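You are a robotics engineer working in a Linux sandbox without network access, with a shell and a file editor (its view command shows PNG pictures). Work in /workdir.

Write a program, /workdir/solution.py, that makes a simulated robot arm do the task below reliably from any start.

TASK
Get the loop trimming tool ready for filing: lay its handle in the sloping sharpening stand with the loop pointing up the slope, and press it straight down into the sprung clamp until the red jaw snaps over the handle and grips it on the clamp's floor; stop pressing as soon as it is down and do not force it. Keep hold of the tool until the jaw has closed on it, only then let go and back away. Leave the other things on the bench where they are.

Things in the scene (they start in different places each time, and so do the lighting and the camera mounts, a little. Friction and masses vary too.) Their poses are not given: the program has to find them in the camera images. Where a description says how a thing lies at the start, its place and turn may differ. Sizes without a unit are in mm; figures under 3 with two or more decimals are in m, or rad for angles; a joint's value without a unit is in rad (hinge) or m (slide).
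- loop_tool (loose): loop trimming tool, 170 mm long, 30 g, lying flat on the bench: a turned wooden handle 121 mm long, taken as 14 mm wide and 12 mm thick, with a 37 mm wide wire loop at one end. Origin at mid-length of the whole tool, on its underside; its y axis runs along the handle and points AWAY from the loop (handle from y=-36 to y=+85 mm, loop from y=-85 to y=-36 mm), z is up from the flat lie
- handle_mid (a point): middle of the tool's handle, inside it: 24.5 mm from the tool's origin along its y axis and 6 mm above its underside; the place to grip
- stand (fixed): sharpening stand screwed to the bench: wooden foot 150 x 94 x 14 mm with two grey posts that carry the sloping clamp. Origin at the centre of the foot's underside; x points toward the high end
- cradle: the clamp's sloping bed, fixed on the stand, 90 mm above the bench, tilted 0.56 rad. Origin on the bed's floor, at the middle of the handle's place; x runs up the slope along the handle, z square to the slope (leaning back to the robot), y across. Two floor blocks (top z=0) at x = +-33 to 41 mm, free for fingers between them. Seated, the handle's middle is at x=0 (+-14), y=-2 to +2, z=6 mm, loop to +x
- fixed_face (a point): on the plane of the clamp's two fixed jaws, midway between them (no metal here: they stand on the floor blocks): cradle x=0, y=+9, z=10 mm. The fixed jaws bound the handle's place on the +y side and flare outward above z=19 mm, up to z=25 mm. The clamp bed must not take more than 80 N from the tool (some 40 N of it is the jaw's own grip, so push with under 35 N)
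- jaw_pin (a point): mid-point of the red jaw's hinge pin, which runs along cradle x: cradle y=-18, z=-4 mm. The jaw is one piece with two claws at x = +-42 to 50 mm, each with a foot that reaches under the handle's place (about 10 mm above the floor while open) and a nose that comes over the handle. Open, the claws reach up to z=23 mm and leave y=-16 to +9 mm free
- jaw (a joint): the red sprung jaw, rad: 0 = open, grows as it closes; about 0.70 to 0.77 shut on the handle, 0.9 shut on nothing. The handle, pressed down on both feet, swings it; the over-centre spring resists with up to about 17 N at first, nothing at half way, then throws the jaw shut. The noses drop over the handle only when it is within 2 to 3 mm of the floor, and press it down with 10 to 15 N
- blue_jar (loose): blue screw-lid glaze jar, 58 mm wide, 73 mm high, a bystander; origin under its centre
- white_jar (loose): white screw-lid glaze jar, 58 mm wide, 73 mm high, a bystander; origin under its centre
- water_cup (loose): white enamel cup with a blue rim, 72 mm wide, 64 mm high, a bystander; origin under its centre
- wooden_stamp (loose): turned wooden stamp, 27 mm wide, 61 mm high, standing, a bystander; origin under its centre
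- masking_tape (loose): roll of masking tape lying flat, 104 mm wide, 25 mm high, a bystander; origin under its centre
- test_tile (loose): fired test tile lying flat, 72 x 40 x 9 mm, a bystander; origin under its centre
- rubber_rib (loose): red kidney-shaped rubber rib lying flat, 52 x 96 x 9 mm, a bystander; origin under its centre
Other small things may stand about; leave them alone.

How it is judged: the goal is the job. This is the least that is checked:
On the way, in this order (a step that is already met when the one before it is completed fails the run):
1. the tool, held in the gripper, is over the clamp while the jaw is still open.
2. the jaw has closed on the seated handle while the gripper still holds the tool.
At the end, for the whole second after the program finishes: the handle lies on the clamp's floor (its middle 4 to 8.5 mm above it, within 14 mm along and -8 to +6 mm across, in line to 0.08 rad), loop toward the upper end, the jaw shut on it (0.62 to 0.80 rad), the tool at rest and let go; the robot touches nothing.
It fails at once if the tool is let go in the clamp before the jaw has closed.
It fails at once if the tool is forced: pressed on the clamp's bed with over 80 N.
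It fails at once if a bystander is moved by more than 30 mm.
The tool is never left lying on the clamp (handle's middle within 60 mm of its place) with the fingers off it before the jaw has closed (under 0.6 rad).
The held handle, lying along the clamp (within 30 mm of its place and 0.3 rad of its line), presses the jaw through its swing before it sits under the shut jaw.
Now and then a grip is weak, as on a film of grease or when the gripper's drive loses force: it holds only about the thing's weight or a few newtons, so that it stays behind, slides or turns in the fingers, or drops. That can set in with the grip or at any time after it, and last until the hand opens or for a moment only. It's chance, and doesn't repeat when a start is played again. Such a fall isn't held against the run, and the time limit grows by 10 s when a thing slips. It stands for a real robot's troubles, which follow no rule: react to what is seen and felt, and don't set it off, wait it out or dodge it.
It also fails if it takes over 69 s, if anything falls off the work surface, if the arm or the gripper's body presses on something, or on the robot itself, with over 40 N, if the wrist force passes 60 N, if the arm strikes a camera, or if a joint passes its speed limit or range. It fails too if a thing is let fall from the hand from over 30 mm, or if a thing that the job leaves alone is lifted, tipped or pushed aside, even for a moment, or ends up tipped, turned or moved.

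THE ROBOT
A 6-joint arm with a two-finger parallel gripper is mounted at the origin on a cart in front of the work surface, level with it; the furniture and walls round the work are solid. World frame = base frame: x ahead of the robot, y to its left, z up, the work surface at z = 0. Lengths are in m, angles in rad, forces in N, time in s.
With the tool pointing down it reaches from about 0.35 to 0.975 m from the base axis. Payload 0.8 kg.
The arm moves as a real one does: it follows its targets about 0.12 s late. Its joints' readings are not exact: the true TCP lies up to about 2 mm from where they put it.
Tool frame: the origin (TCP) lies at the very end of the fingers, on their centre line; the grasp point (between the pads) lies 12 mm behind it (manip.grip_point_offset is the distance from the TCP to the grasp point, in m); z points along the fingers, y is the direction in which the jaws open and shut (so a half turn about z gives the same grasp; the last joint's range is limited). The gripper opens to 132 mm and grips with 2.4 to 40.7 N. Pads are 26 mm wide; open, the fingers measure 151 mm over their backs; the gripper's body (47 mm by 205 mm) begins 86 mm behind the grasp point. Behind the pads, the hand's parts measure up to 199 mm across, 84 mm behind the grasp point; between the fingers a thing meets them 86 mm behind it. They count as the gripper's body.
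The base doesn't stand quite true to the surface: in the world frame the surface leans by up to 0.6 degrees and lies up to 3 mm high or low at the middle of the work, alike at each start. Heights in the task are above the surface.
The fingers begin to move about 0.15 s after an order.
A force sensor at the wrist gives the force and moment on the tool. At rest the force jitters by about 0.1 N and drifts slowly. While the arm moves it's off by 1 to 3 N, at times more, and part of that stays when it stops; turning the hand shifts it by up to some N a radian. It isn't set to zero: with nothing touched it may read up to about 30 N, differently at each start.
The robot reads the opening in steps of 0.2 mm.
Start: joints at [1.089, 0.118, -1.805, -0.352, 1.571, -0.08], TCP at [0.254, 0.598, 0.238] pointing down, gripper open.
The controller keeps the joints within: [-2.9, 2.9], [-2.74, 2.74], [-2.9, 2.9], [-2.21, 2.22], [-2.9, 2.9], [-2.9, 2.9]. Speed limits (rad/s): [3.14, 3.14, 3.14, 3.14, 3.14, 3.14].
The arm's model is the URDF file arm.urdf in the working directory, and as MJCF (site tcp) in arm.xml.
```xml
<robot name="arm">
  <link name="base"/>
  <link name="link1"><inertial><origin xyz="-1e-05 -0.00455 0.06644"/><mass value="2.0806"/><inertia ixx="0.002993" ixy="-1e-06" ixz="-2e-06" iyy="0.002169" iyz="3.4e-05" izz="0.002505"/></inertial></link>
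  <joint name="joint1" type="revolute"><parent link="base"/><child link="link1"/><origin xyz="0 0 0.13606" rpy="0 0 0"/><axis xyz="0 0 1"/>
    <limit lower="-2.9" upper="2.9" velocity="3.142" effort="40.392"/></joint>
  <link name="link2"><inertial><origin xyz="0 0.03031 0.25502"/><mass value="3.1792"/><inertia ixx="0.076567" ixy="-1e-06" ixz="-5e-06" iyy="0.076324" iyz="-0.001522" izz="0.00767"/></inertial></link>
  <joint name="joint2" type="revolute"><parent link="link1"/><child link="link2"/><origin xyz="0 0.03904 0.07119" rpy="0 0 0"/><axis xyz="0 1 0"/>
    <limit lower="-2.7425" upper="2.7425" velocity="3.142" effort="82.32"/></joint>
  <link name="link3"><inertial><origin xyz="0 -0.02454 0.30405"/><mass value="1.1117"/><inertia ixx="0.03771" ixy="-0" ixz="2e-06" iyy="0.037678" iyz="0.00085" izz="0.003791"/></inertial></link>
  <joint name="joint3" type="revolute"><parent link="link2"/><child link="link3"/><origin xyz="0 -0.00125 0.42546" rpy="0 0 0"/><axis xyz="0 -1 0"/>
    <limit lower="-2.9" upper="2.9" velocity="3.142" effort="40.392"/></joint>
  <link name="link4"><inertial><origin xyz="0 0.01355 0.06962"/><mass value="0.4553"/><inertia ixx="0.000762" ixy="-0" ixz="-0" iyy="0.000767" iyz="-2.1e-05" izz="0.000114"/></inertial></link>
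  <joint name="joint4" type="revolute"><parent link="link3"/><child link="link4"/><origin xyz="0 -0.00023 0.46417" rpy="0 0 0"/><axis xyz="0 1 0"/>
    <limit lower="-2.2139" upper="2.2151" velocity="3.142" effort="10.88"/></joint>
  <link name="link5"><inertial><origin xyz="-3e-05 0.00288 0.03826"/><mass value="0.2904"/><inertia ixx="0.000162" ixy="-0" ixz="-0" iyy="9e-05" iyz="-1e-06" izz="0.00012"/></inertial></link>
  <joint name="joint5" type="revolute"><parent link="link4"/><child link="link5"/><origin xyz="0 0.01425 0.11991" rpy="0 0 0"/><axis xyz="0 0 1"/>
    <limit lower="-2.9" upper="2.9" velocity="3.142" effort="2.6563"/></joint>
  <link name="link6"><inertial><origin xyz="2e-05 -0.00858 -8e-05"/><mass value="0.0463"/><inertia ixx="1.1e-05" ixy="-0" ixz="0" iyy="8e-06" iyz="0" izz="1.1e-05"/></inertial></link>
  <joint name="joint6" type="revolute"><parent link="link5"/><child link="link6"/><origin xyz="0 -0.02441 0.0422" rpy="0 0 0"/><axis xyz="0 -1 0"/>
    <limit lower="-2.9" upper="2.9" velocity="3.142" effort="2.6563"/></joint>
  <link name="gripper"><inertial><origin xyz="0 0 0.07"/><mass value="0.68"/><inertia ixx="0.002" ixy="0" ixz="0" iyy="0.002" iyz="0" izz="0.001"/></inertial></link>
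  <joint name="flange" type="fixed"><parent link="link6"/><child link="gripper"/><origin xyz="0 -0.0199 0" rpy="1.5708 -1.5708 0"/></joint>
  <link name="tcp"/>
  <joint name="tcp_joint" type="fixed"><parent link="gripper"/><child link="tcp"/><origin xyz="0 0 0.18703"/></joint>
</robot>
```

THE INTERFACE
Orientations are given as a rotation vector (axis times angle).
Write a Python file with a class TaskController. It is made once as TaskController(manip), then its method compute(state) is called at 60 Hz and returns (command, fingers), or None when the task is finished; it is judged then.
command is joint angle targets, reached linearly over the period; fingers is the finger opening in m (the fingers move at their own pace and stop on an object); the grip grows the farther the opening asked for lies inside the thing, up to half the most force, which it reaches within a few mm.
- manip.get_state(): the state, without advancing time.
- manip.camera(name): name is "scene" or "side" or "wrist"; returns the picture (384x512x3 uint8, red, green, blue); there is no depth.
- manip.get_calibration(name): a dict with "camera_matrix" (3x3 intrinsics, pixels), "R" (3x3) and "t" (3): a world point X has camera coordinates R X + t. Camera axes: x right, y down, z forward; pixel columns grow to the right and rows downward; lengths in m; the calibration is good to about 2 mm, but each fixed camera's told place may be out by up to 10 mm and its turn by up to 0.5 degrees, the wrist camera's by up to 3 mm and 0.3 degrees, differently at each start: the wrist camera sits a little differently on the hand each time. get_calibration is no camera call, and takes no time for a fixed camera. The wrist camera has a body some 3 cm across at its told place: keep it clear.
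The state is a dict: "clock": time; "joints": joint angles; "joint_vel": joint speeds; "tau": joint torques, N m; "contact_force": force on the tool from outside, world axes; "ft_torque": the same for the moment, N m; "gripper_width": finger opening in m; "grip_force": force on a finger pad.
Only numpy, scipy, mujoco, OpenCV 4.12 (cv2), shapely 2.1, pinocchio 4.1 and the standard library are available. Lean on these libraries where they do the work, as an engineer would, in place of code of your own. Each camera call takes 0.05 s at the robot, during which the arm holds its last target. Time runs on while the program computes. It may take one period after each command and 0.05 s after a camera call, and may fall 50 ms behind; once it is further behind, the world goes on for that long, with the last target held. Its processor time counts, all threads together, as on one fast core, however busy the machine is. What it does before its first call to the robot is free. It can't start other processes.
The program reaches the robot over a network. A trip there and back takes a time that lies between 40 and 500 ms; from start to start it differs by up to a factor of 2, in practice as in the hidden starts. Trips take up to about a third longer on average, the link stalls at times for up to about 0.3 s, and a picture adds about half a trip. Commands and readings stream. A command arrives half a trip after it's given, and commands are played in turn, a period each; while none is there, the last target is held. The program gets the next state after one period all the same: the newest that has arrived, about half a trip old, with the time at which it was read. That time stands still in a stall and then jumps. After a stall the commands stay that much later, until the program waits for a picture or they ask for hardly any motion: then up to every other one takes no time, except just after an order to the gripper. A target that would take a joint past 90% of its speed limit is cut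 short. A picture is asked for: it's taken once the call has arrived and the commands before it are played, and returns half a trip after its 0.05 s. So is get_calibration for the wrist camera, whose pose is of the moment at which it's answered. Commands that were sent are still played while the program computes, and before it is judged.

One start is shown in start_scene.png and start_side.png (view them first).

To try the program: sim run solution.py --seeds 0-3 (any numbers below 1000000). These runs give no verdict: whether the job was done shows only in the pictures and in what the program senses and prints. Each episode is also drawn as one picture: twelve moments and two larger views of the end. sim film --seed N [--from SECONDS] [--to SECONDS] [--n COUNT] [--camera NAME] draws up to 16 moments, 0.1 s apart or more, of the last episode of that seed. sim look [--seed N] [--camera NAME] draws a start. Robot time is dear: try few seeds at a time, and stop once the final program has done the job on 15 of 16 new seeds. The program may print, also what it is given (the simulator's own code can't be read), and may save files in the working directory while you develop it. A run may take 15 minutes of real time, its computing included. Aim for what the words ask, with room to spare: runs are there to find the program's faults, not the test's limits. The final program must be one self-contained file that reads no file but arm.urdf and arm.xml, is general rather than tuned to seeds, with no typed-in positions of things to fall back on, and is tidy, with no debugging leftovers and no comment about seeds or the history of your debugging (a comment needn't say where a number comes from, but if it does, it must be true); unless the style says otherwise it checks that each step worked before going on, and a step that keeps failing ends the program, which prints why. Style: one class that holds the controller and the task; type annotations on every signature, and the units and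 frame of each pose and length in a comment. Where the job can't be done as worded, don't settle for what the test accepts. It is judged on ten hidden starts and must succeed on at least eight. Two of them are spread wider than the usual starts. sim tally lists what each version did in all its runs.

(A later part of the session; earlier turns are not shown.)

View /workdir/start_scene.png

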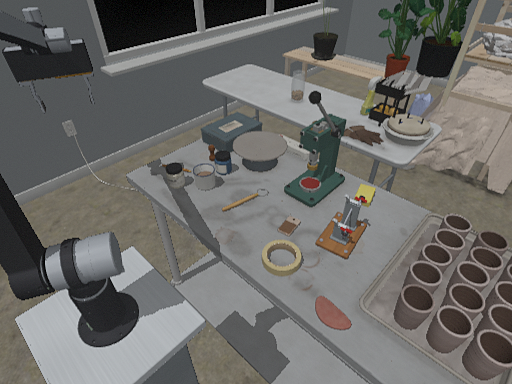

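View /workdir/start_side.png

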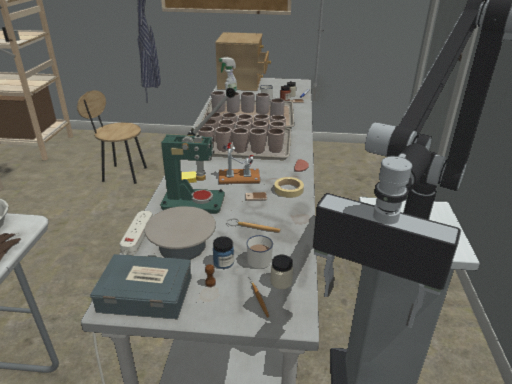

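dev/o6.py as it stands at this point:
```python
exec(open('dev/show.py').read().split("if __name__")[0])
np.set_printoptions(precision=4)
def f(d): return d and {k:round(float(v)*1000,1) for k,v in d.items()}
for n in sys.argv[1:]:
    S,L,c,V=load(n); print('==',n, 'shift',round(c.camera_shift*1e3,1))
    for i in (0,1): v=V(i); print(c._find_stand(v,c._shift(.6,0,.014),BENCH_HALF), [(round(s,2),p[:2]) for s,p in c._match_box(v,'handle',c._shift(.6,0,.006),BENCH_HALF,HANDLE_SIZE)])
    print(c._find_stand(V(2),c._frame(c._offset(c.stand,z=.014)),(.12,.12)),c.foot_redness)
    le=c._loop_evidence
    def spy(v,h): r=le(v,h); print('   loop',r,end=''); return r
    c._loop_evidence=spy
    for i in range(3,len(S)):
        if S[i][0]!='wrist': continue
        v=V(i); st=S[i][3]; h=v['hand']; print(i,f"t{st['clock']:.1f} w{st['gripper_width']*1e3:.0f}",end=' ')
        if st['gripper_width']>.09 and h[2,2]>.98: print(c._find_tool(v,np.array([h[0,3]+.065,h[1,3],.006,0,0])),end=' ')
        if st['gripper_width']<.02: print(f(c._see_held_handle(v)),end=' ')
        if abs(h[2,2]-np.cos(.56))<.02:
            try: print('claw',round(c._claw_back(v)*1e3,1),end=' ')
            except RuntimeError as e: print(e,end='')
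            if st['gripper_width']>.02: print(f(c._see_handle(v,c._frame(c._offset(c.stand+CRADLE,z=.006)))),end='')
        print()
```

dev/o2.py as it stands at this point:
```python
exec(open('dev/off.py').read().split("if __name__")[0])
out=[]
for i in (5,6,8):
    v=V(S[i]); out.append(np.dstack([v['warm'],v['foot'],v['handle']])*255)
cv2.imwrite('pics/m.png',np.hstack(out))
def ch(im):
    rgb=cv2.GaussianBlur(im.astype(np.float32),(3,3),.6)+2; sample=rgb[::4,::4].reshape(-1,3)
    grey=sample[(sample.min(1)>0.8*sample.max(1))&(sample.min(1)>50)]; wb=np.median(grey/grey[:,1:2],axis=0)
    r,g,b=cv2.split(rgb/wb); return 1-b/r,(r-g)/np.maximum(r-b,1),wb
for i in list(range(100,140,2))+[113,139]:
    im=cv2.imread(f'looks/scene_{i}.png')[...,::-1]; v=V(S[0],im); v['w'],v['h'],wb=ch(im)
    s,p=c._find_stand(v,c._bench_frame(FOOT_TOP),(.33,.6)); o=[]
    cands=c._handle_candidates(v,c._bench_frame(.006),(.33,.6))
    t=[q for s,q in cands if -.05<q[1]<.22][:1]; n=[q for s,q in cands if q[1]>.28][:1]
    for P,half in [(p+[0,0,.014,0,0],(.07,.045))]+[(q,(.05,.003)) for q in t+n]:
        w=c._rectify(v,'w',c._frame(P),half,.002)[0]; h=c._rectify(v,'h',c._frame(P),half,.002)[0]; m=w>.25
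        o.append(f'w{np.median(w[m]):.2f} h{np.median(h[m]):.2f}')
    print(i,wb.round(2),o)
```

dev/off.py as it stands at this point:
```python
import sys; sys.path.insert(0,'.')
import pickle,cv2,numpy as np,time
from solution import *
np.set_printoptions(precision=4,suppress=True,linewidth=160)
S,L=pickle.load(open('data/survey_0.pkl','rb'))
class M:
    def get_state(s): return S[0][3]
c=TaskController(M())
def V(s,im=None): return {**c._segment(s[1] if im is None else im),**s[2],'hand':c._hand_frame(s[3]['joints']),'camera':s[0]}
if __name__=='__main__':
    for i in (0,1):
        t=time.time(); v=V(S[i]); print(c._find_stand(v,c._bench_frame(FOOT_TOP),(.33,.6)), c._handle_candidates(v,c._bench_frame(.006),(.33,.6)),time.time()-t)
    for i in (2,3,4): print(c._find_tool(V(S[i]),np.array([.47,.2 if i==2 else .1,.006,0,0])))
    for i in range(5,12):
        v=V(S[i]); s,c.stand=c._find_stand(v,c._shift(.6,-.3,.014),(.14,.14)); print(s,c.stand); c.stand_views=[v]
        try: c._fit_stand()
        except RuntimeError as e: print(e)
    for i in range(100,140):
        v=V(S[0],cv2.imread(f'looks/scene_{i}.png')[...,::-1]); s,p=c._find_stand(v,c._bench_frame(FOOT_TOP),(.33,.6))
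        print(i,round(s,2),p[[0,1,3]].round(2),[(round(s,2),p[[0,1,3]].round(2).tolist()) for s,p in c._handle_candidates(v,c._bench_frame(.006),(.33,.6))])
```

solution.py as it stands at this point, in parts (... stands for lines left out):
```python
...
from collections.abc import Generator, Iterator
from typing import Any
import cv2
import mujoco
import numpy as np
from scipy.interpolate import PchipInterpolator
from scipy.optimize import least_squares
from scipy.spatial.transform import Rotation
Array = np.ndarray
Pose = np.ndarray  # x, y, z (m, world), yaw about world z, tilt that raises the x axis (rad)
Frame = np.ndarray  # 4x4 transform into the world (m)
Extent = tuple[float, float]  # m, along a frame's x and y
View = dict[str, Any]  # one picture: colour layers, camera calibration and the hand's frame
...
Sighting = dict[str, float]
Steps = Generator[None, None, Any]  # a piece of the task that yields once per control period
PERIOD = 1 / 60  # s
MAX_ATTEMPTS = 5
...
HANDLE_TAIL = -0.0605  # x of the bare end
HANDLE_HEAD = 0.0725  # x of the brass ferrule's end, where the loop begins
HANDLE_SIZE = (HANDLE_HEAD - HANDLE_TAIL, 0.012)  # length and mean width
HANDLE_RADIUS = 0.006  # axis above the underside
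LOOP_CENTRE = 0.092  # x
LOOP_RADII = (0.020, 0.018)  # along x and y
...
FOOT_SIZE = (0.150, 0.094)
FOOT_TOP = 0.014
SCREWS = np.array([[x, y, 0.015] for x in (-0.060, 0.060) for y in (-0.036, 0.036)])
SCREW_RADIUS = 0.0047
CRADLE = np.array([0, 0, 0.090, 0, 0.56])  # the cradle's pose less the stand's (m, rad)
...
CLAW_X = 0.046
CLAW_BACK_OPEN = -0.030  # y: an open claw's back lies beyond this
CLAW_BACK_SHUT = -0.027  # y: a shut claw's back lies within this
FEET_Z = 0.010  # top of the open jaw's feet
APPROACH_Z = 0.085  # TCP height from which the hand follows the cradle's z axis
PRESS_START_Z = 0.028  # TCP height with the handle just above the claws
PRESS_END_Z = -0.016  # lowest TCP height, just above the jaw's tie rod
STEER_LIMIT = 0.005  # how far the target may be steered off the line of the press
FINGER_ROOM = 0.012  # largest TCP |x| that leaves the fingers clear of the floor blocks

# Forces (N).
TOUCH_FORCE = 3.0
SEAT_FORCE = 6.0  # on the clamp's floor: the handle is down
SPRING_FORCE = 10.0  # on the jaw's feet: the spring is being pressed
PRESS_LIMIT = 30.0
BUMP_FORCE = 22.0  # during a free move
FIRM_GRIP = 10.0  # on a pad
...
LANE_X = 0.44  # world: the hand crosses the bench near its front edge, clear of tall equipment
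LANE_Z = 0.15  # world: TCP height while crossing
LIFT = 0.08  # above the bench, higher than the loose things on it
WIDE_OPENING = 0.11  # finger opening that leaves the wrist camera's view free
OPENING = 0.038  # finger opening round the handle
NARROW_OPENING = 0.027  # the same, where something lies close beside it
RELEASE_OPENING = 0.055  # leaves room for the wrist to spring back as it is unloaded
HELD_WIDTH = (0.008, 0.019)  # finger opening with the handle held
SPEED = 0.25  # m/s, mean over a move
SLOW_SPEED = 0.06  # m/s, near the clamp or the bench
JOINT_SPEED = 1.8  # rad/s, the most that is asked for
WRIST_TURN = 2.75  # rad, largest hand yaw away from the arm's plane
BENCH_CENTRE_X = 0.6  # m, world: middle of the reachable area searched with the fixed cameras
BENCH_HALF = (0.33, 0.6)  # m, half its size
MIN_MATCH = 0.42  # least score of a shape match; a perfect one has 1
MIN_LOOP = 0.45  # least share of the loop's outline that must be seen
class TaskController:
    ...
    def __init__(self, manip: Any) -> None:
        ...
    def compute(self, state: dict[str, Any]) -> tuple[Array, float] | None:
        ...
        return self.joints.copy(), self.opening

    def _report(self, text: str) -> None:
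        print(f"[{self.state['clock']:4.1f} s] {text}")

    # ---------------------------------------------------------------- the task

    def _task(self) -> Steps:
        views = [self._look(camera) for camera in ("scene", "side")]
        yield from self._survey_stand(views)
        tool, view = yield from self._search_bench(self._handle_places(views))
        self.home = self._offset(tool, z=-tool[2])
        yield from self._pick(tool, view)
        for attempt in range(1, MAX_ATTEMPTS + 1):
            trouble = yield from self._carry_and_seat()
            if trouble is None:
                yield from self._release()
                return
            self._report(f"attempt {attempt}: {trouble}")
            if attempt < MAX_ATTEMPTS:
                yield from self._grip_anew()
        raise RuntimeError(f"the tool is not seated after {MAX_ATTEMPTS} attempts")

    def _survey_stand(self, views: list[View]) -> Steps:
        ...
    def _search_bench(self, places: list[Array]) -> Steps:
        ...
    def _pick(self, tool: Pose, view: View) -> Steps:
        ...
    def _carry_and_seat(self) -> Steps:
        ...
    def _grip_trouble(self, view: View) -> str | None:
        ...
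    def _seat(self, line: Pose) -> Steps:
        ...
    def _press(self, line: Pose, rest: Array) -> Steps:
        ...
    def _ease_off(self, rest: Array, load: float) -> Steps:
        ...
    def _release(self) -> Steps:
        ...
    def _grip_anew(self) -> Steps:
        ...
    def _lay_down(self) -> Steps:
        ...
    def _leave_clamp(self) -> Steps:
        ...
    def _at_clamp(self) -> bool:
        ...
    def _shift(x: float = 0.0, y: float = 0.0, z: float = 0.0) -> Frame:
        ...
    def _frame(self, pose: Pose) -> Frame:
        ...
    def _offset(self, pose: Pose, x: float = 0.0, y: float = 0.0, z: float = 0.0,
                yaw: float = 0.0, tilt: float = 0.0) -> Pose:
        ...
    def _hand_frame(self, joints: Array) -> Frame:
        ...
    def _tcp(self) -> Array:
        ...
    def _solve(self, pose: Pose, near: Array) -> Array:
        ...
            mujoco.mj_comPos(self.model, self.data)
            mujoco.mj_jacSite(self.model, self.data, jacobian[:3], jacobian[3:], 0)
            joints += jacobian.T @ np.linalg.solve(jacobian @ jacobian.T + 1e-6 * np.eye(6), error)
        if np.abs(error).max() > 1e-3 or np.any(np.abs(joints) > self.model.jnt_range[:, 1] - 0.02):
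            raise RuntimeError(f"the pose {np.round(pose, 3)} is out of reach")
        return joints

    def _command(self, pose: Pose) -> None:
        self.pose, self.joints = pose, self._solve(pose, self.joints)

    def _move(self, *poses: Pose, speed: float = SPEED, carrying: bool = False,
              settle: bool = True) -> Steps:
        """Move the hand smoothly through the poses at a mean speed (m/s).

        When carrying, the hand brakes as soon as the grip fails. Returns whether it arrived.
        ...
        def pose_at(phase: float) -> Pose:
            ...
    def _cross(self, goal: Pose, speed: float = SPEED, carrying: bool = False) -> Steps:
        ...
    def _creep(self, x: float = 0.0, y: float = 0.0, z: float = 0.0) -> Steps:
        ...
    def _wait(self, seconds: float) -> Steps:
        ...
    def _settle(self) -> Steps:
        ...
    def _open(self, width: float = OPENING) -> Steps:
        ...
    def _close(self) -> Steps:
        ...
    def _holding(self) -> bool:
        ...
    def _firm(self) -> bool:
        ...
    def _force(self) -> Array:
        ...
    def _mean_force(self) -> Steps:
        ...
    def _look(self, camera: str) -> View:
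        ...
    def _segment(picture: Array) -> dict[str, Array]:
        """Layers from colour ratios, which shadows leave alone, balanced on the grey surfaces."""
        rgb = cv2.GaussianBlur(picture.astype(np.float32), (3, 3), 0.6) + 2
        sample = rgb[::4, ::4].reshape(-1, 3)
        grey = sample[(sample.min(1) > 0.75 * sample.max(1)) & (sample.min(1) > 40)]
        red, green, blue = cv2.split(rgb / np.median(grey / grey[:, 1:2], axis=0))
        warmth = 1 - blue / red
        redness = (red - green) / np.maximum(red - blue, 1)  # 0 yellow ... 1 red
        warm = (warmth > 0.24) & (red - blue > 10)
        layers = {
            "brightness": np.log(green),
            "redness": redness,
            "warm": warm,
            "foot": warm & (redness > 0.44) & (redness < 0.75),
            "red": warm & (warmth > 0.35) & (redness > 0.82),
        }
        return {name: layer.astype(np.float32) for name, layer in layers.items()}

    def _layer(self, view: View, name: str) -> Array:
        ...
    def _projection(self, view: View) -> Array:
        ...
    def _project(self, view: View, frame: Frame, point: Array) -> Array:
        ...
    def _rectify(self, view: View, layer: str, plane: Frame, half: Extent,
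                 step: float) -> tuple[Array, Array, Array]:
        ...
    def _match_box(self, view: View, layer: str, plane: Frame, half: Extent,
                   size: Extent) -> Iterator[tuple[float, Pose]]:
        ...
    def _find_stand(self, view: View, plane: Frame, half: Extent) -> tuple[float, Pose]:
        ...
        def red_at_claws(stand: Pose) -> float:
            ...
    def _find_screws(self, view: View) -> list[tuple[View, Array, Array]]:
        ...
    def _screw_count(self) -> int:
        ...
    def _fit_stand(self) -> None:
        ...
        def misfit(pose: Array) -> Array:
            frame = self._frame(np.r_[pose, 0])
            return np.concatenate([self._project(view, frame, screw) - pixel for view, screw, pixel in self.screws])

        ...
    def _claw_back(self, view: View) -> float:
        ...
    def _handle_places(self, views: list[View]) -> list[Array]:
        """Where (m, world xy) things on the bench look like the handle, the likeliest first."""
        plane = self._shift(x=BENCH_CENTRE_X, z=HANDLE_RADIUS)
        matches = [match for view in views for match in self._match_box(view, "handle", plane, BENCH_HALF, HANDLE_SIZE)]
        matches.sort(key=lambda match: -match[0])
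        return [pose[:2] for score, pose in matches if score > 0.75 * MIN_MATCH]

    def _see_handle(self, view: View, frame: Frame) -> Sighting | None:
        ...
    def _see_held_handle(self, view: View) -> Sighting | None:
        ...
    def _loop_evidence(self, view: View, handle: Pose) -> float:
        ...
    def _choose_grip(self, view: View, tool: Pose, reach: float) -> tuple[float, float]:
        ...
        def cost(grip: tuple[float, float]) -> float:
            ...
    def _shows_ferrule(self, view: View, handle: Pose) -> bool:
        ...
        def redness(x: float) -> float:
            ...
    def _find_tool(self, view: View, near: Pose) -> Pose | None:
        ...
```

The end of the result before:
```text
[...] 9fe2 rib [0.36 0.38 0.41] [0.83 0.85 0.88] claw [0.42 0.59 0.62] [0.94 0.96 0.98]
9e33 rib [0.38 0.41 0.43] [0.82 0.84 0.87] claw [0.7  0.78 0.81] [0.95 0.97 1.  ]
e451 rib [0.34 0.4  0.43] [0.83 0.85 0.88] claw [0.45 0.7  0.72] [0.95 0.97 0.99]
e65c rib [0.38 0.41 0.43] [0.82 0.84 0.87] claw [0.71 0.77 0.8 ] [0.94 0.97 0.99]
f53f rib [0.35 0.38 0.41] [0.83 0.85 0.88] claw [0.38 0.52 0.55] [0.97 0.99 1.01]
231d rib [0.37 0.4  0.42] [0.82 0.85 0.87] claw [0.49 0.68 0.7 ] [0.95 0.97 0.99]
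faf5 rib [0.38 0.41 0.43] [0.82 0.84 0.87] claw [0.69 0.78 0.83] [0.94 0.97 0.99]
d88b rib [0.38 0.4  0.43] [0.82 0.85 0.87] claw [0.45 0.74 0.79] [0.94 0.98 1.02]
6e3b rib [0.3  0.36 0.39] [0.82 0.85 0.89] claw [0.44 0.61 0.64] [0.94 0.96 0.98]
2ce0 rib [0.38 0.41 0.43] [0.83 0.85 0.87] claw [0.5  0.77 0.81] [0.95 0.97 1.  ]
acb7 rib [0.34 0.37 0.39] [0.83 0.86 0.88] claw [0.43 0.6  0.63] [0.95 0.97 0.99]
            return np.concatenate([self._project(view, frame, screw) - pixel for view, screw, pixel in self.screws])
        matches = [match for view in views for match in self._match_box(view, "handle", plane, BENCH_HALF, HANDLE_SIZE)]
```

```bash
cd /workdir; python - <<'E'
exec(open('dev/ed.py').read())
rep('(redness > 0.82),','(redness > 0.905),  # the claws, not the rubber rib')
rep('''            return np.concatenate([self._project(view, frame, screw) - pixel for view, screw, pixel in self.screws])''','''            return np.ravel([self._project(view, frame, screw) - pixel for view, screw, pixel in self.screws])''')
rep('''        matches = [match for view in views for match in self._match_box(view, "handle", plane, BENCH_HALF, HANDLE_SIZE)]''','''        matches = [match for view in views
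                   for match in self._match_box(view, "handle", plane, BENCH_HALF, HANDLE_SIZE)]''')
rep('''    def _command(self, pose: Pose) -> None:
''','''    def _command(self, pose: Pose) -> None:
        """Make a hand pose near the last one the target."""
''')
rep('''    def _task(self) -> Steps:
''','''    def _task(self) -> Steps:
        """The whole job. Here and below, a RuntimeError ends the program with its reason."""
''')
rep("# Forces (N).","# Forces (N).")
save()
E
python dev/o6.py $(ls data | grep run_ | cut -c5-8) | grep -o "claw -[0-9.]*\|jaw is not.*" | sort | uniq -c
python - <<'E'
exec(open('dev/off.py').read().split("if __name__")[0])
print([round(float(c._find_stand(V(S[0],cv2.imread(f'looks/scene_{i}.png')[...,::-1]),c._shift(.6,0,.014),BENCH_HALF)[1][3]),1) for i in range(100,140)])
E
sed -n 1,85p solution.py; sed -n '/def _pick(/,/def _leave_clamp/p' solution.py
```

```text
      2 claw -21.0
      5 claw -21.5
      7 claw -22.0
      7 claw -22.5
      5 claw -23.0
      2 claw -23.5
      1 claw -24.0
      1 claw -32.5
     14 claw -33.0
     15 claw -33.5
     14 claw -34.0
      4 claw -34.5
[0.2, -0.3, 0.1, -0.2, -0.2, 0.0, 0.1, 0.2, 0.3, -0.1, 0.0, 0.1, -0.3, -0.2, -0.3, 0.2, 0.0, -0.1, 0.1, -0.2, 0.1, 0.3, -0.1, -0.2, 0.0, 0.0, 0.2, 0.1, -0.2, -0.3, -0.1, -0.2, 0.0, 0.1, 0.2, -0.1, 0.2, 0.1, 0.2, -0.1]
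"""Pick up the loop trimming tool and press its handle into the sharpening stand's sprung clamp.

Lengths are in m, angles in rad, forces in N and times in s. Frames:
  world   the robot's base frame, z up, the bench top near z = 0
  hand    origin at the TCP, x toward the wrist camera, z from the fingertips toward the wrist
  handle  origin in the middle of the tool's handle, x toward the loop, z up from its flat lie
  stand   origin under the middle of the foot, x toward the high end, z up
  cradle  origin on the clamp's floor, x up the slope, z square to it
The hand frame is kept parallel to the handle frame, and at the clamp to the cradle frame.
"""
from collections.abc import Generator, Iterator
from typing import Any

import cv2
import mujoco
import numpy as np
from scipy.interpolate import PchipInterpolator
from scipy.optimize import least_squares
from scipy.spatial.transform import Rotation

Array = np.ndarray
Pose = np.ndarray  # x, y, z (m, world), yaw about world z, tilt that raises the x axis (rad)
Frame = np.ndarray  # 4x4 transform into the world (m)
Extent = tuple[float, float]  # m, along a frame's x and y
View = dict[str, Any]  # one picture: colour layers, camera calibration and the hand's frame
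# The handle as seen in a frame: x of its "tail" and "head", "y" at x = 0, "girth" (width at the
# head), all in m, and its "yaw" in rad.
Sighting = dict[str, float]
Steps = Generator[None, None, Any]  # a piece of the task that yields once per control period

PERIOD = 1 / 60  # s
MAX_ATTEMPTS = 5

# The tool (m, handle frame).
HANDLE_TAIL = -0.0605  # x of the bare end
HANDLE_HEAD = 0.0725  # x of the brass ferrule's end, where the loop begins
HANDLE_SIZE = (HANDLE_HEAD - HANDLE_TAIL, 0.012)  # length and mean width
HANDLE_RADIUS = 0.006  # axis above the underside
LOOP_CENTRE = 0.092  # x
LOOP_RADII = (0.020, 0.018)  # along x and y

# The stand (m, stand frame).
FOOT_SIZE = (0.150, 0.094)
FOOT_TOP = 0.014
SCREWS = np.array([[x, y, 0.015] for x in (-0.060, 0.060) for y in (-0.036, 0.036)])
SCREW_RADIUS = 0.0047
CRADLE = np.array([0, 0, 0.090, 0, 0.56])  # the cradle's pose less the stand's (m, rad)

# The clamp (m, cradle frame).
CLAW_X = 0.046
CLAW_BACK_OPEN = -0.030  # y: an open claw's back lies beyond this
CLAW_BACK_SHUT = -0.027  # y: a shut claw's back lies within this
FEET_Z = 0.010  # top of the open jaw's feet
APPROACH_Z = 0.085  # TCP height from which the hand follows the cradle's z axis
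PRESS_START_Z = 0.028  # TCP height with the handle just above the claws
PRESS_END_Z = -0.016  # lowest TCP height, just above the jaw's tie rod
STEER_LIMIT = 0.005  # how far the target may be steered off the line of the press
FINGER_ROOM = 0.012  # largest TCP |x| that leaves the fingers clear of the floor blocks

# Forces (N).
TOUCH_FORCE = 3.0
SEAT_FORCE = 6.0  # on the clamp's floor: the handle is down
SPRING_FORCE = 10.0  # on the jaw's feet: the spring is being pressed
PRESS_LIMIT = 30.0
BUMP_FORCE = 22.0  # during a free move
FIRM_GRIP = 10.0  # on a pad

# Hand and motion (m).
LANE_X = 0.44  # world: the hand crosses the bench near its front edge, clear of tall equipment
LANE_Z = 0.15  # world: TCP height while crossing
LIFT = 0.08  # above the bench, higher than the loose things on it
WIDE_OPENING = 0.11  # finger opening that leaves the wrist camera's view free
OPENING = 0.038  # finger opening round the handle
NARROW_OPENING = 0.027  # the same, where something lies close beside it
RELEASE_OPENING = 0.055  # leaves room for the wrist to spring back as it is unloaded
HELD_WIDTH = (0.008, 0.019)  # finger opening with the handle held
SPEED = 0.25  # m/s, mean over a move
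SLOW_SPEED = 0.06  # m/s, near the clamp or the bench
JOINT_SPEED = 1.8  # rad/s, the most that is asked for
WRIST_TURN = 2.75  # rad, largest hand yaw away from the arm's plane

BENCH_CENTRE_X = 0.6  # m, world: middle of the reachable area searched with the fixed cameras
BENCH_HALF = (0.33, 0.6)  # m, half its size
MIN_MATCH = 0.42  # least score of a shape match; a perfect one has 1
MIN_LOOP = 0.45  # least share of the loop's outline that must be seen
    def _pick(self, tool: Pose, view: View) -> Steps:
        """Straddle the handle, feel for the bench with the fingertips, and grip."""
        # Away from its first place the tool may lie on or against something. It may then be taken
        # off centre, to be laid down again, and the fingers feel their way from higher up.
        at_home = np.linalg.norm(tool[:2] - self.home[:2]) < 0.03
        self.grip_along, opening = self._choose_grip(view, tool, 0.008 if at_home else 0.045)
        self.opening, self.last_held = opening, tool[:2]
        place = self._offset(tool, x=self.grip_along, z=-tool[2])
        yield from self._move(self._offset(place, z=LIFT), self._offset(place, z=0.011 if at_home else 0.032))
        rest = yield from self._mean_force()
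        while self._force()[2] - rest[2] < TOUCH_FORCE:
            if self.pose[2] < -0.015:
                raise RuntimeError("the fingertips do not meet the bench")
            yield from self._creep(z=-0.014 if self.pose[2] > 0.009 else -0.008)
        height = self._tcp()[2]  # m, world
        yield from self._ease_off(rest, TOUCH_FORCE)
        if height > 0.008:
            # This is not the bench: rise well clear, so that the closing fingers do not drag it.
            yield from self._move(self._offset(self.pose, z=0.003))
        elif at_home:
            self.home[2] = height
        yield from self._close()
        if self._holding() and not self._firm():
            self._report("the grip is weak: closing again")
            yield from self._open(opening)
            yield from self._close()
        self.grip = self._see_held_handle(self._look("wrist"))
        if self.grip is not None and self._firm():
            # The pads centre the handle, so any sideways offset seen is the camera's own.
            self.camera_shift -= self.grip["y"]
            self._fit_stand()

    def _carry_and_seat(self) -> Steps:
        """Take the gripped tool to the clamp and press it home; returns None or what went wrong."""
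        if self.grip is None or not self._holding():
            return "the fingers did not take the handle"
        along = self.grip["head"] - HANDLE_HEAD  # m, hand x of the handle's middle
        length = self.grip["head"] - self.grip["tail"]
        if abs(along) > FINGER_ROOM or abs(length - HANDLE_SIZE[0]) > 0.016:
            return "the handle lies badly in the fingers"
        line = self._offset(self.stand + CRADLE, x=-along)
        legs = ((self._offset(self.pose, z=LIFT), SPEED), (self._offset(line, z=APPROACH_Z), SPEED),
                (self._offset(line, z=PRESS_START_Z), SLOW_SPEED))
        for goal, speed in legs:
            arrived = False
            while not arrived:
                arrived = yield from self._cross(goal, speed, carrying=True)
                view = self._look("wrist")
                if trouble := self._grip_trouble(view):
                    return trouble
        if self._claw_back(view) > CLAW_BACK_OPEN:
            raise RuntimeError("the jaw is not open")
        return (yield from self._seat(line))

    def _grip_trouble(self, view: View) -> str | None:
        """What is wrong with the grip, if anything, by the fingers' readings and a wrist view."""
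        if not self._holding():
            return "the tool is gone from the fingers"
        if not self._firm():
            return "the grip has gone weak"
        seen = self._see_held_handle(view)
        tolerances = {"tail": 0.007, "head": 0.004, "girth": 0.001}  # m
        if seen is None or any(abs(seen[key] - self.grip[key]) > most for key, most in tolerances.items()):
            return "the tool has moved in the fingers"
        return None

    def _seat(self, line: Pose) -> Steps:
        """Press along a pose's z axis until the jaw is seen shut; returns None or what went wrong."""
        rest = yield from self._mean_force()
        for _ in range(3):
            down = yield from self._press(line, rest)
            yield from self._ease_off(rest, SEAT_FORCE)
            back = self._claw_back(self._look("wrist"))
            # Without the feel of the floor, the picture alone must leave no doubt.
            if back > CLAW_BACK_SHUT + (0 if down else 0.002) and self._holding():
                self._report("the jaw has shut on the handle")
                return None
            if not down:
                break
        if back > CLAW_BACK_OPEN:
            raise RuntimeError("the jaw has swung but not shut on the held handle")
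        return "the press left the jaw open"

    def _press(self, line: Pose, rest: Array) -> Steps:
        """Press until the handle is felt to be down (True), or it slips or jams (False).

        rest is the wrist force (N, hand frame) with nothing touched.
        """
        to_line = np.linalg.inv(self._frame(line))
        contact, peak = None, 0.0  # TCP z (m, along the line) at the first touch; most force (N)
        times, heights = [], []  # s; TCP z (m, along the line)
        # Going lower than this (m, along the line) means the fingers are sliding over the handle.
        lowest = min(-0.002, (to_line @ np.r_[self._tcp(), 1])[2] - 0.005)
        while self._holding():
            x, y, z, _ = to_line @ np.r_[self._tcp(), 1]
            force = self._force() - rest
            peak = max(peak, force[2])
            if contact is None and force[2] > TOUCH_FORCE:
                contact = z
            times.append(self.state["clock"])
            heights.append(z)
            halted = np.interp(times[-1] - 0.15, times, heights) - z < 0.0003
            if contact is not None and contact - z > 0.75 * FEET_Z and halted and force[2] > SEAT_FORCE:
                self._report(f"handle down after {1000 * (contact - z):.1f} mm, peak {peak:.0f} N")
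                return True
            if force[2] > SPRING_FORCE:
                lowest = min(lowest, z - FEET_Z - 0.002)
            if z < max(lowest, PRESS_END_Z) or np.linalg.norm(force) > PRESS_LIMIT:
                break
            # The wrist gives way under load: steer back onto the line, but yield to the jaws.
            give = force[:2] - np.clip(force[:2], -4, 4)
            aim = (to_line @ np.r_[self.pose[:3], 1])[:2]
            steer = -np.array([0.6 * x, 2.0 * y]) + 0.001 * give  # m/s
            steer[(np.abs(aim) > STEER_LIMIT) & (steer * aim > 0)] = 0
            yield from self._creep(*steer, z=-0.014 if z > FEET_Z + 0.008 else -0.005)
        return False

    def _ease_off(self, rest: Array, load: float) -> Steps:
        """Stop pressing: draw back until the wrist force is within load of rest (N, hand frame)."""
        start = self._tcp()
        yield from self._move(np.r_[start, self.pose[3:]], settle=False)
        while self._force()[2] - rest[2] > load and np.linalg.norm(self.pose[:3] - start) < 0.008:
            yield from self._creep(z=0.006)
        yield from self._wait(0.25)

    def _release(self) -> Steps:
        """Let go, back away, and check that the tool stayed in the clamp."""
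        yield from self._open(RELEASE_OPENING)
        yield from self._leave_clamp()
        view = self._look("wrist")
        seat = self._offset(self.stand + CRADLE, z=HANDLE_RADIUS)
        seen = self._see_handle(view, self._frame(seat))
        if seen is None or self._claw_back(view) < CLAW_BACK_SHUT:
            raise RuntimeError("the tool did not stay under the jaw")
        along, across, yaw = seen["head"] - HANDLE_HEAD, seen["y"], seen["yaw"]
        place = f"{1000 * along:+.1f} mm along, {1000 * across:+.1f} mm across, {yaw:+.3f} rad"
        if abs(along) > 0.014 or abs(across) > 0.006 or abs(yaw) > 0.08:
            raise RuntimeError(f"the tool is clamped out of place: {place}")
        self._report(f"done: the tool is clamped at {place}")
        if self._loop_evidence(view, self._offset(seat, x=along, y=across)) < MIN_LOOP:
            self._report("note: the loop is not seen lying flat; it may stand on edge after a fall")

    def _grip_anew(self) -> Steps:
        """After a slip: lay the tool down on the bench if it is still held, find it, and pick it."""
        if self._at_clamp():
            yield from self._leave_clamp()
        if self._holding():
            yield from self._lay_down()
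        yield from self._open()
        if self.pose[2] < LIFT:
            yield from self._move(self.pose + [0, 0, LIFT, 0, 0], settle=False)
        tool, view = yield from self._search_bench([self.last_held])
        yield from self._pick(tool, view)

    def _lay_down(self) -> Steps:
        """Bring the held tool back to where it first lay, unless it falls on the way."""
        place = self._offset(self.home, x=self.grip_along)
        if np.linalg.norm(self.pose[:2] - place[:2]) > 0.03:
            if self.pose[2] < LIFT / 2:
                yield from self._move(self._offset(self.pose, z=LIFT), settle=False)
            # Coming in backward with the loop raised drags a drooping tool flat.
            yield from self._cross(self._offset(place, x=0.03, z=0.115, tilt=0.3))
        if self._holding():
            yield from self._move(self._offset(place, z=0.02), self._offset(place, z=0.003), speed=SLOW_SPEED)

    def _leave_clamp(self) -> Steps:
```

```bash
cd /workdir; sed -i 's/# Coming in backward with the loop raised drags a drooping tool flat./# Come in backward with the loop raised, so that a drooping tool does not dig in./' solution.py; sim run solution.py --seeds 200-207
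```

```text
seed 200: ran (27.05 s, 0.56 s of it while the program computed)
  peaks (forces smoothed over 0.04 s; joint_speed as a share of its limit): {'wrist_N': 20.23, 'joint_speed': 0.59}
  printed:
    [ 4.6 s] stand at [ 0.51  -0.23  -0.001  0.285]
    [ 7.2 s] tool at [0.456 0.118 0.006 0.513]
    [22.3 s] handle down after 10.9 mm, peak 21 N
    [23.4 s] the jaw has shut on the handle
    [25.7 s] done: the tool is clamped at +0.5 mm along, +2.2 mm across, +0.004 rad
seed 201: ran (26.44 s, 0.62 s of it while the program computed)
  peaks (forces smoothed over 0.04 s; joint_speed as a share of its limit): {'wrist_N': 18.98, 'joint_speed': 0.6}
  printed:
    [ 4.7 s] stand at [ 0.512 -0.292 -0.     0.044]
    [ 7.4 s] tool at [0.476 0.121 0.006 0.075]
    [21.9 s] handle down after 10.8 mm, peak 20 N
    [22.9 s] the jaw has shut on the handle
    [25.1 s] done: the tool is clamped at -1.0 mm along, +3.2 mm across, +0.003 rad
seed 202: ran (28.25 s, 0.62 s of it while the program computed)
  peaks (forces smoothed over 0.04 s; joint_speed as a share of its limit): {'wrist_N': 19.48, 'joint_speed': 0.52}
  printed:
    [ 5.2 s] stand at [ 0.564 -0.31  -0.     0.107]
    [ 7.8 s] tool at [0.447 0.088 0.006 0.181]
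    [23.4 s] handle down after 11.0 mm, peak 20 N
    [24.7 s] the jaw has shut on the handle
    [26.9 s] done: the tool is clamped at +0.0 mm along, +2.7 mm across, +0.004 rad
seed 203: ran (27.67 s, 0.61 s of it while the program computed)
  peaks (forces smoothed over 0.04 s; joint_speed as a share of its limit): {'wrist_N': 18.84, 'joint_speed': 0.82}
  printed:
    [ 5.1 s] stand at [ 0.58  -0.258 -0.002  0.06 ]
    [ 7.9 s] tool at [0.487 0.127 0.006 0.185]
    [22.8 s] handle down after 10.8 mm, peak 20 N
    [24.0 s] the jaw has shut on the handle
    [26.3 s] done: the tool is clamped at -2.0 mm along, +2.4 mm across, +0.003 rad
seed 204: ran (27.9 s, 0.58 s of it while the program computed)
  peaks (forces smoothed over 0.04 s; joint_speed as a share of its limit): {'wrist_N': 19.07, 'joint_speed': 0.57}
  printed:
    [ 5.0 s] stand at [ 0.561 -0.246 -0.001 -0.169]
    [ 7.6 s] tool at [0.409 0.111 0.006 0.025]
    [23.0 s] handle down after 11.0 mm, peak 20 N
    [24.3 s] the jaw has shut on the handle
    [26.6 s] done: the tool is clamped at -3.0 mm along, +1.9 mm across, +0.010 rad
seed 205: ran (29.6 s, 0.66 s of it while the program computed)
  peaks (forces smoothed over 0.04 s; joint_speed as a share of its limit): {'wrist_N': 17.79, 'joint_speed': 0.6}
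  printed:
    [ 5.0 s] stand at [ 0.609 -0.282  0.003 -0.138]
    [10.4 s] tool at [ 0.497  0.134  0.006 -0.06 ]
    [25.5 s] handle down after 10.1 mm, peak 18 N
    [26.1 s] the jaw has shut on the handle
    [28.3 s] done: the tool is clamped at -2.0 mm along, +2.8 mm across, +0.001 rad
seed 206: ran (28.12 s, 0.61 s of it while the program computed)
  peaks (forces smoothed over 0.04 s; joint_speed as a share of its limit): {'wrist_N': 28.1, 'joint_speed': 0.58}
  printed:
    [ 4.7 s] stand at [ 0.566 -0.245  0.001 -0.109]
    [ 7.2 s] tool at [0.523 0.038 0.006 0.383]
    [11.9 s] the grip is weak: closing again
    [23.2 s] handle down after 10.9 mm, peak 20 N
    [24.3 s] the jaw has shut on the handle
    [26.8 s] done: the tool is clamped at -2.0 mm along, +2.3 mm across, +0.002 rad
seed 207: ran (28.45 s, 0.62 s of it while the program computed)
  peaks (forces smoothed over 0.04 s; joint_speed as a share of its limit): {'wrist_N': 18.06, 'joint_speed': 0.58}
  printed:
    [ 5.1 s] stand at [ 0.552 -0.284  0.002 -0.163]
    [ 8.0 s] tool at [ 0.459  0.171  0.006 -0.147]
    [23.7 s] handle down after 10.3 mm, peak 19 N
    [24.8 s] the jaw has shut on the handle
    [27.1 s] done: the tool is clamped at -2.0 mm along, +2.5 mm across, -0.000 rad
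seed 200 drawn, picture: /workdir/pics/film_33_200.png
seed 201 drawn, picture: /workdir/pics/film_33_201.png
seed 202 drawn, picture: /workdir/pics/film_33_202.png
seed 203 drawn, picture: /workdir/pics/film_33_203.png
seed 204 drawn, picture: /workdir/pics/film_33_204.png
seed 205 drawn, picture: /workdir/pics/film_33_205.png
seed 206 drawn, picture: /workdir/pics/film_33_206.png
seed 207 drawn, picture: /workdir/pics/film_33_207.png
8 run
```

```bash
cd /workdir; python - <<'E'
exec(open('dev/ed.py').read())
rep("JOINT_SPEED = 1.8  # rad/s, the most that is asked for","JOINT_SPEED = 1.4  # rad/s, the most that is asked for: leaves room for a jerk after a link stall")
rep('''            yield from self._open(opening)
            yield from self._close()
''','''            gripping = self.pose
            yield from self._move(self._offset(gripping, z=0.004))  # the fingertips must not scrape
            yield from self._open(opening)
            yield from self._move(gripping)
            yield from self._close()
''')
save()
E
sim run solution.py --seeds 300-307 | grep -v drawn
```

View /workdir/pics/film_33_206.png

```text
seed 300: ran (27.17 s, 0.56 s of it while the program computed)
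  peaks (forces smoothed over 0.04 s; joint_speed as a share of its limit): {'wrist_N': 21.65, 'joint_speed': 0.44}
  printed:
    [ 4.9 s] stand at [ 0.526 -0.296  0.001  0.13 ]
    [ 7.3 s] tool at [ 0.474 -0.02   0.006  0.266]
    [22.3 s] handle down after 10.8 mm, peak 22 N
    [23.5 s] the jaw has shut on the handle
    [25.8 s] done: the tool is clamped at -1.0 mm along, +3.0 mm across, +0.003 rad
seed 301: ran (30.2 s, 0.56 s of it while the program computed)
  peaks (forces smoothed over 0.04 s; joint_speed as a share of its limit): {'wrist_N': 21.74, 'joint_speed': 0.46}
  printed:
    [ 5.1 s] stand at [ 0.479 -0.276 -0.001  0.249]
    [ 8.0 s] tool at [ 0.507  0.09   0.006 -0.541]
    [25.1 s] handle down after 11.0 mm, peak 22 N
    [26.5 s] the jaw has shut on the handle
    [28.9 s] done: the tool is clamped at +1.5 mm along, +2.5 mm across, +0.002 rad
seed 302: ran (28.29 s, 0.55 s of it while the program computed)
  peaks (forces smoothed over 0.04 s; joint_speed as a share of its limit): {'wrist_N': 18.73, 'joint_speed': 0.46}
  printed:
    [ 4.9 s] stand at [ 0.574 -0.239 -0.    -0.17 ]
    [ 7.2 s] tool at [ 0.5    0.069  0.006 -0.24 ]
    [23.4 s] handle down after 10.8 mm, peak 20 N
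    [24.7 s] the jaw has shut on the handle
    [27.0 s] done: the tool is clamped at -2.5 mm along, +3.0 mm across, +0.004 rad
seed 303: ran (27.07 s, 0.54 s of it while the program computed)
  peaks (forces smoothed over 0.04 s; joint_speed as a share of its limit): {'wrist_N': 18.47, 'joint_speed': 0.46}
  printed:
    [ 4.7 s] stand at [ 0.574 -0.254  0.002  0.055]
    [ 7.2 s] tool at [ 0.462  0.08   0.006 -0.169]
    [22.4 s] handle down after 10.4 mm, peak 20 N
    [23.5 s] the jaw has shut on the handle
    [25.7 s] done: the tool is clamped at -1.5 mm along, +2.6 mm across, +0.006 rad
seed 304: ran (30.03 s, 0.57 s of it while the program computed)
  peaks (forces smoothed over 0.04 s; joint_speed as a share of its limit): {'wrist_N': 19.31, 'joint_speed': 0.56}
  printed:
    [ 4.9 s] stand at [ 0.479 -0.236 -0.     0.067]
    [ 7.9 s] tool at [ 0.46   0.185  0.006 -0.422]
    [13.1 s] the grip is weak: closing again
    [25.4 s] handle down after 10.8 mm, peak 20 N
    [26.5 s] the jaw has shut on the handle
    [28.7 s] done: the tool is clamped at -1.5 mm along, +3.0 mm across, +0.004 rad
seed 305: ran (27.17 s, 0.6 s of it while the program computed)
  peaks (forces smoothed over 0.04 s; joint_speed as a share of its limit): {'wrist_N': 19.17, 'joint_speed': 0.55}
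  printed:
    [ 4.7 s] stand at [ 0.498 -0.31  -0.001  0.022]
    [ 7.6 s] tool at [ 0.454  0.128  0.006 -0.024]
    [22.6 s] handle down after 11.1 mm, peak 20 N
    [23.7 s] the jaw has shut on the handle
    [25.9 s] done: the tool is clamped at -2.5 mm along, +2.5 mm across, +0.004 rad
seed 306: ran (28.58 s, 0.55 s of it while the program computed)
  peaks (forces smoothed over 0.04 s; joint_speed as a share of its limit): {'wrist_N': 19.34, 'joint_speed': 0.43}
  printed:
    [ 5.0 s] stand at [ 0.57  -0.3    0.001 -0.181]
    [ 7.8 s] tool at [0.474 0.104 0.006 0.383]
    [23.8 s] handle down after 10.8 mm, peak 20 N
    [24.9 s] the jaw has shut on the handle
    [27.2 s] done: the tool is clamped at -2.0 mm along, +3.0 mm across, +0.004 rad
seed 307: ran (53.96 s, 0.66 s of it while the program computed)
  peaks (forces smoothed over 0.04 s; joint_speed as a share of its limit): {'wrist_N': 18.7, 'joint_speed': 0.51}
  printed:
    [ 4.7 s] stand at [ 0.574 -0.201  0.001 -0.04 ]
    [ 7.2 s] tool at [ 0.52   0.189  0.006 -0.148]
    [14.3 s] attempt 1: the tool has moved in the fingers
    [19.6 s] tool at [ 0.521  0.189  0.006 -0.145]
    [24.8 s] the grip is weak: closing again
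    [28.3 s] attempt 2: the tool has moved in the fingers
    [33.5 s] tool at [ 0.517  0.19   0.006 -0.145]
    [49.2 s] handle down after 10.8 mm, peak 19 N
    [50.4 s] the jaw has shut on the handle
    [52.6 s] done: the tool is clamped at -1.5 mm along, +2.3 mm across, +0.004 rad
8 run
```

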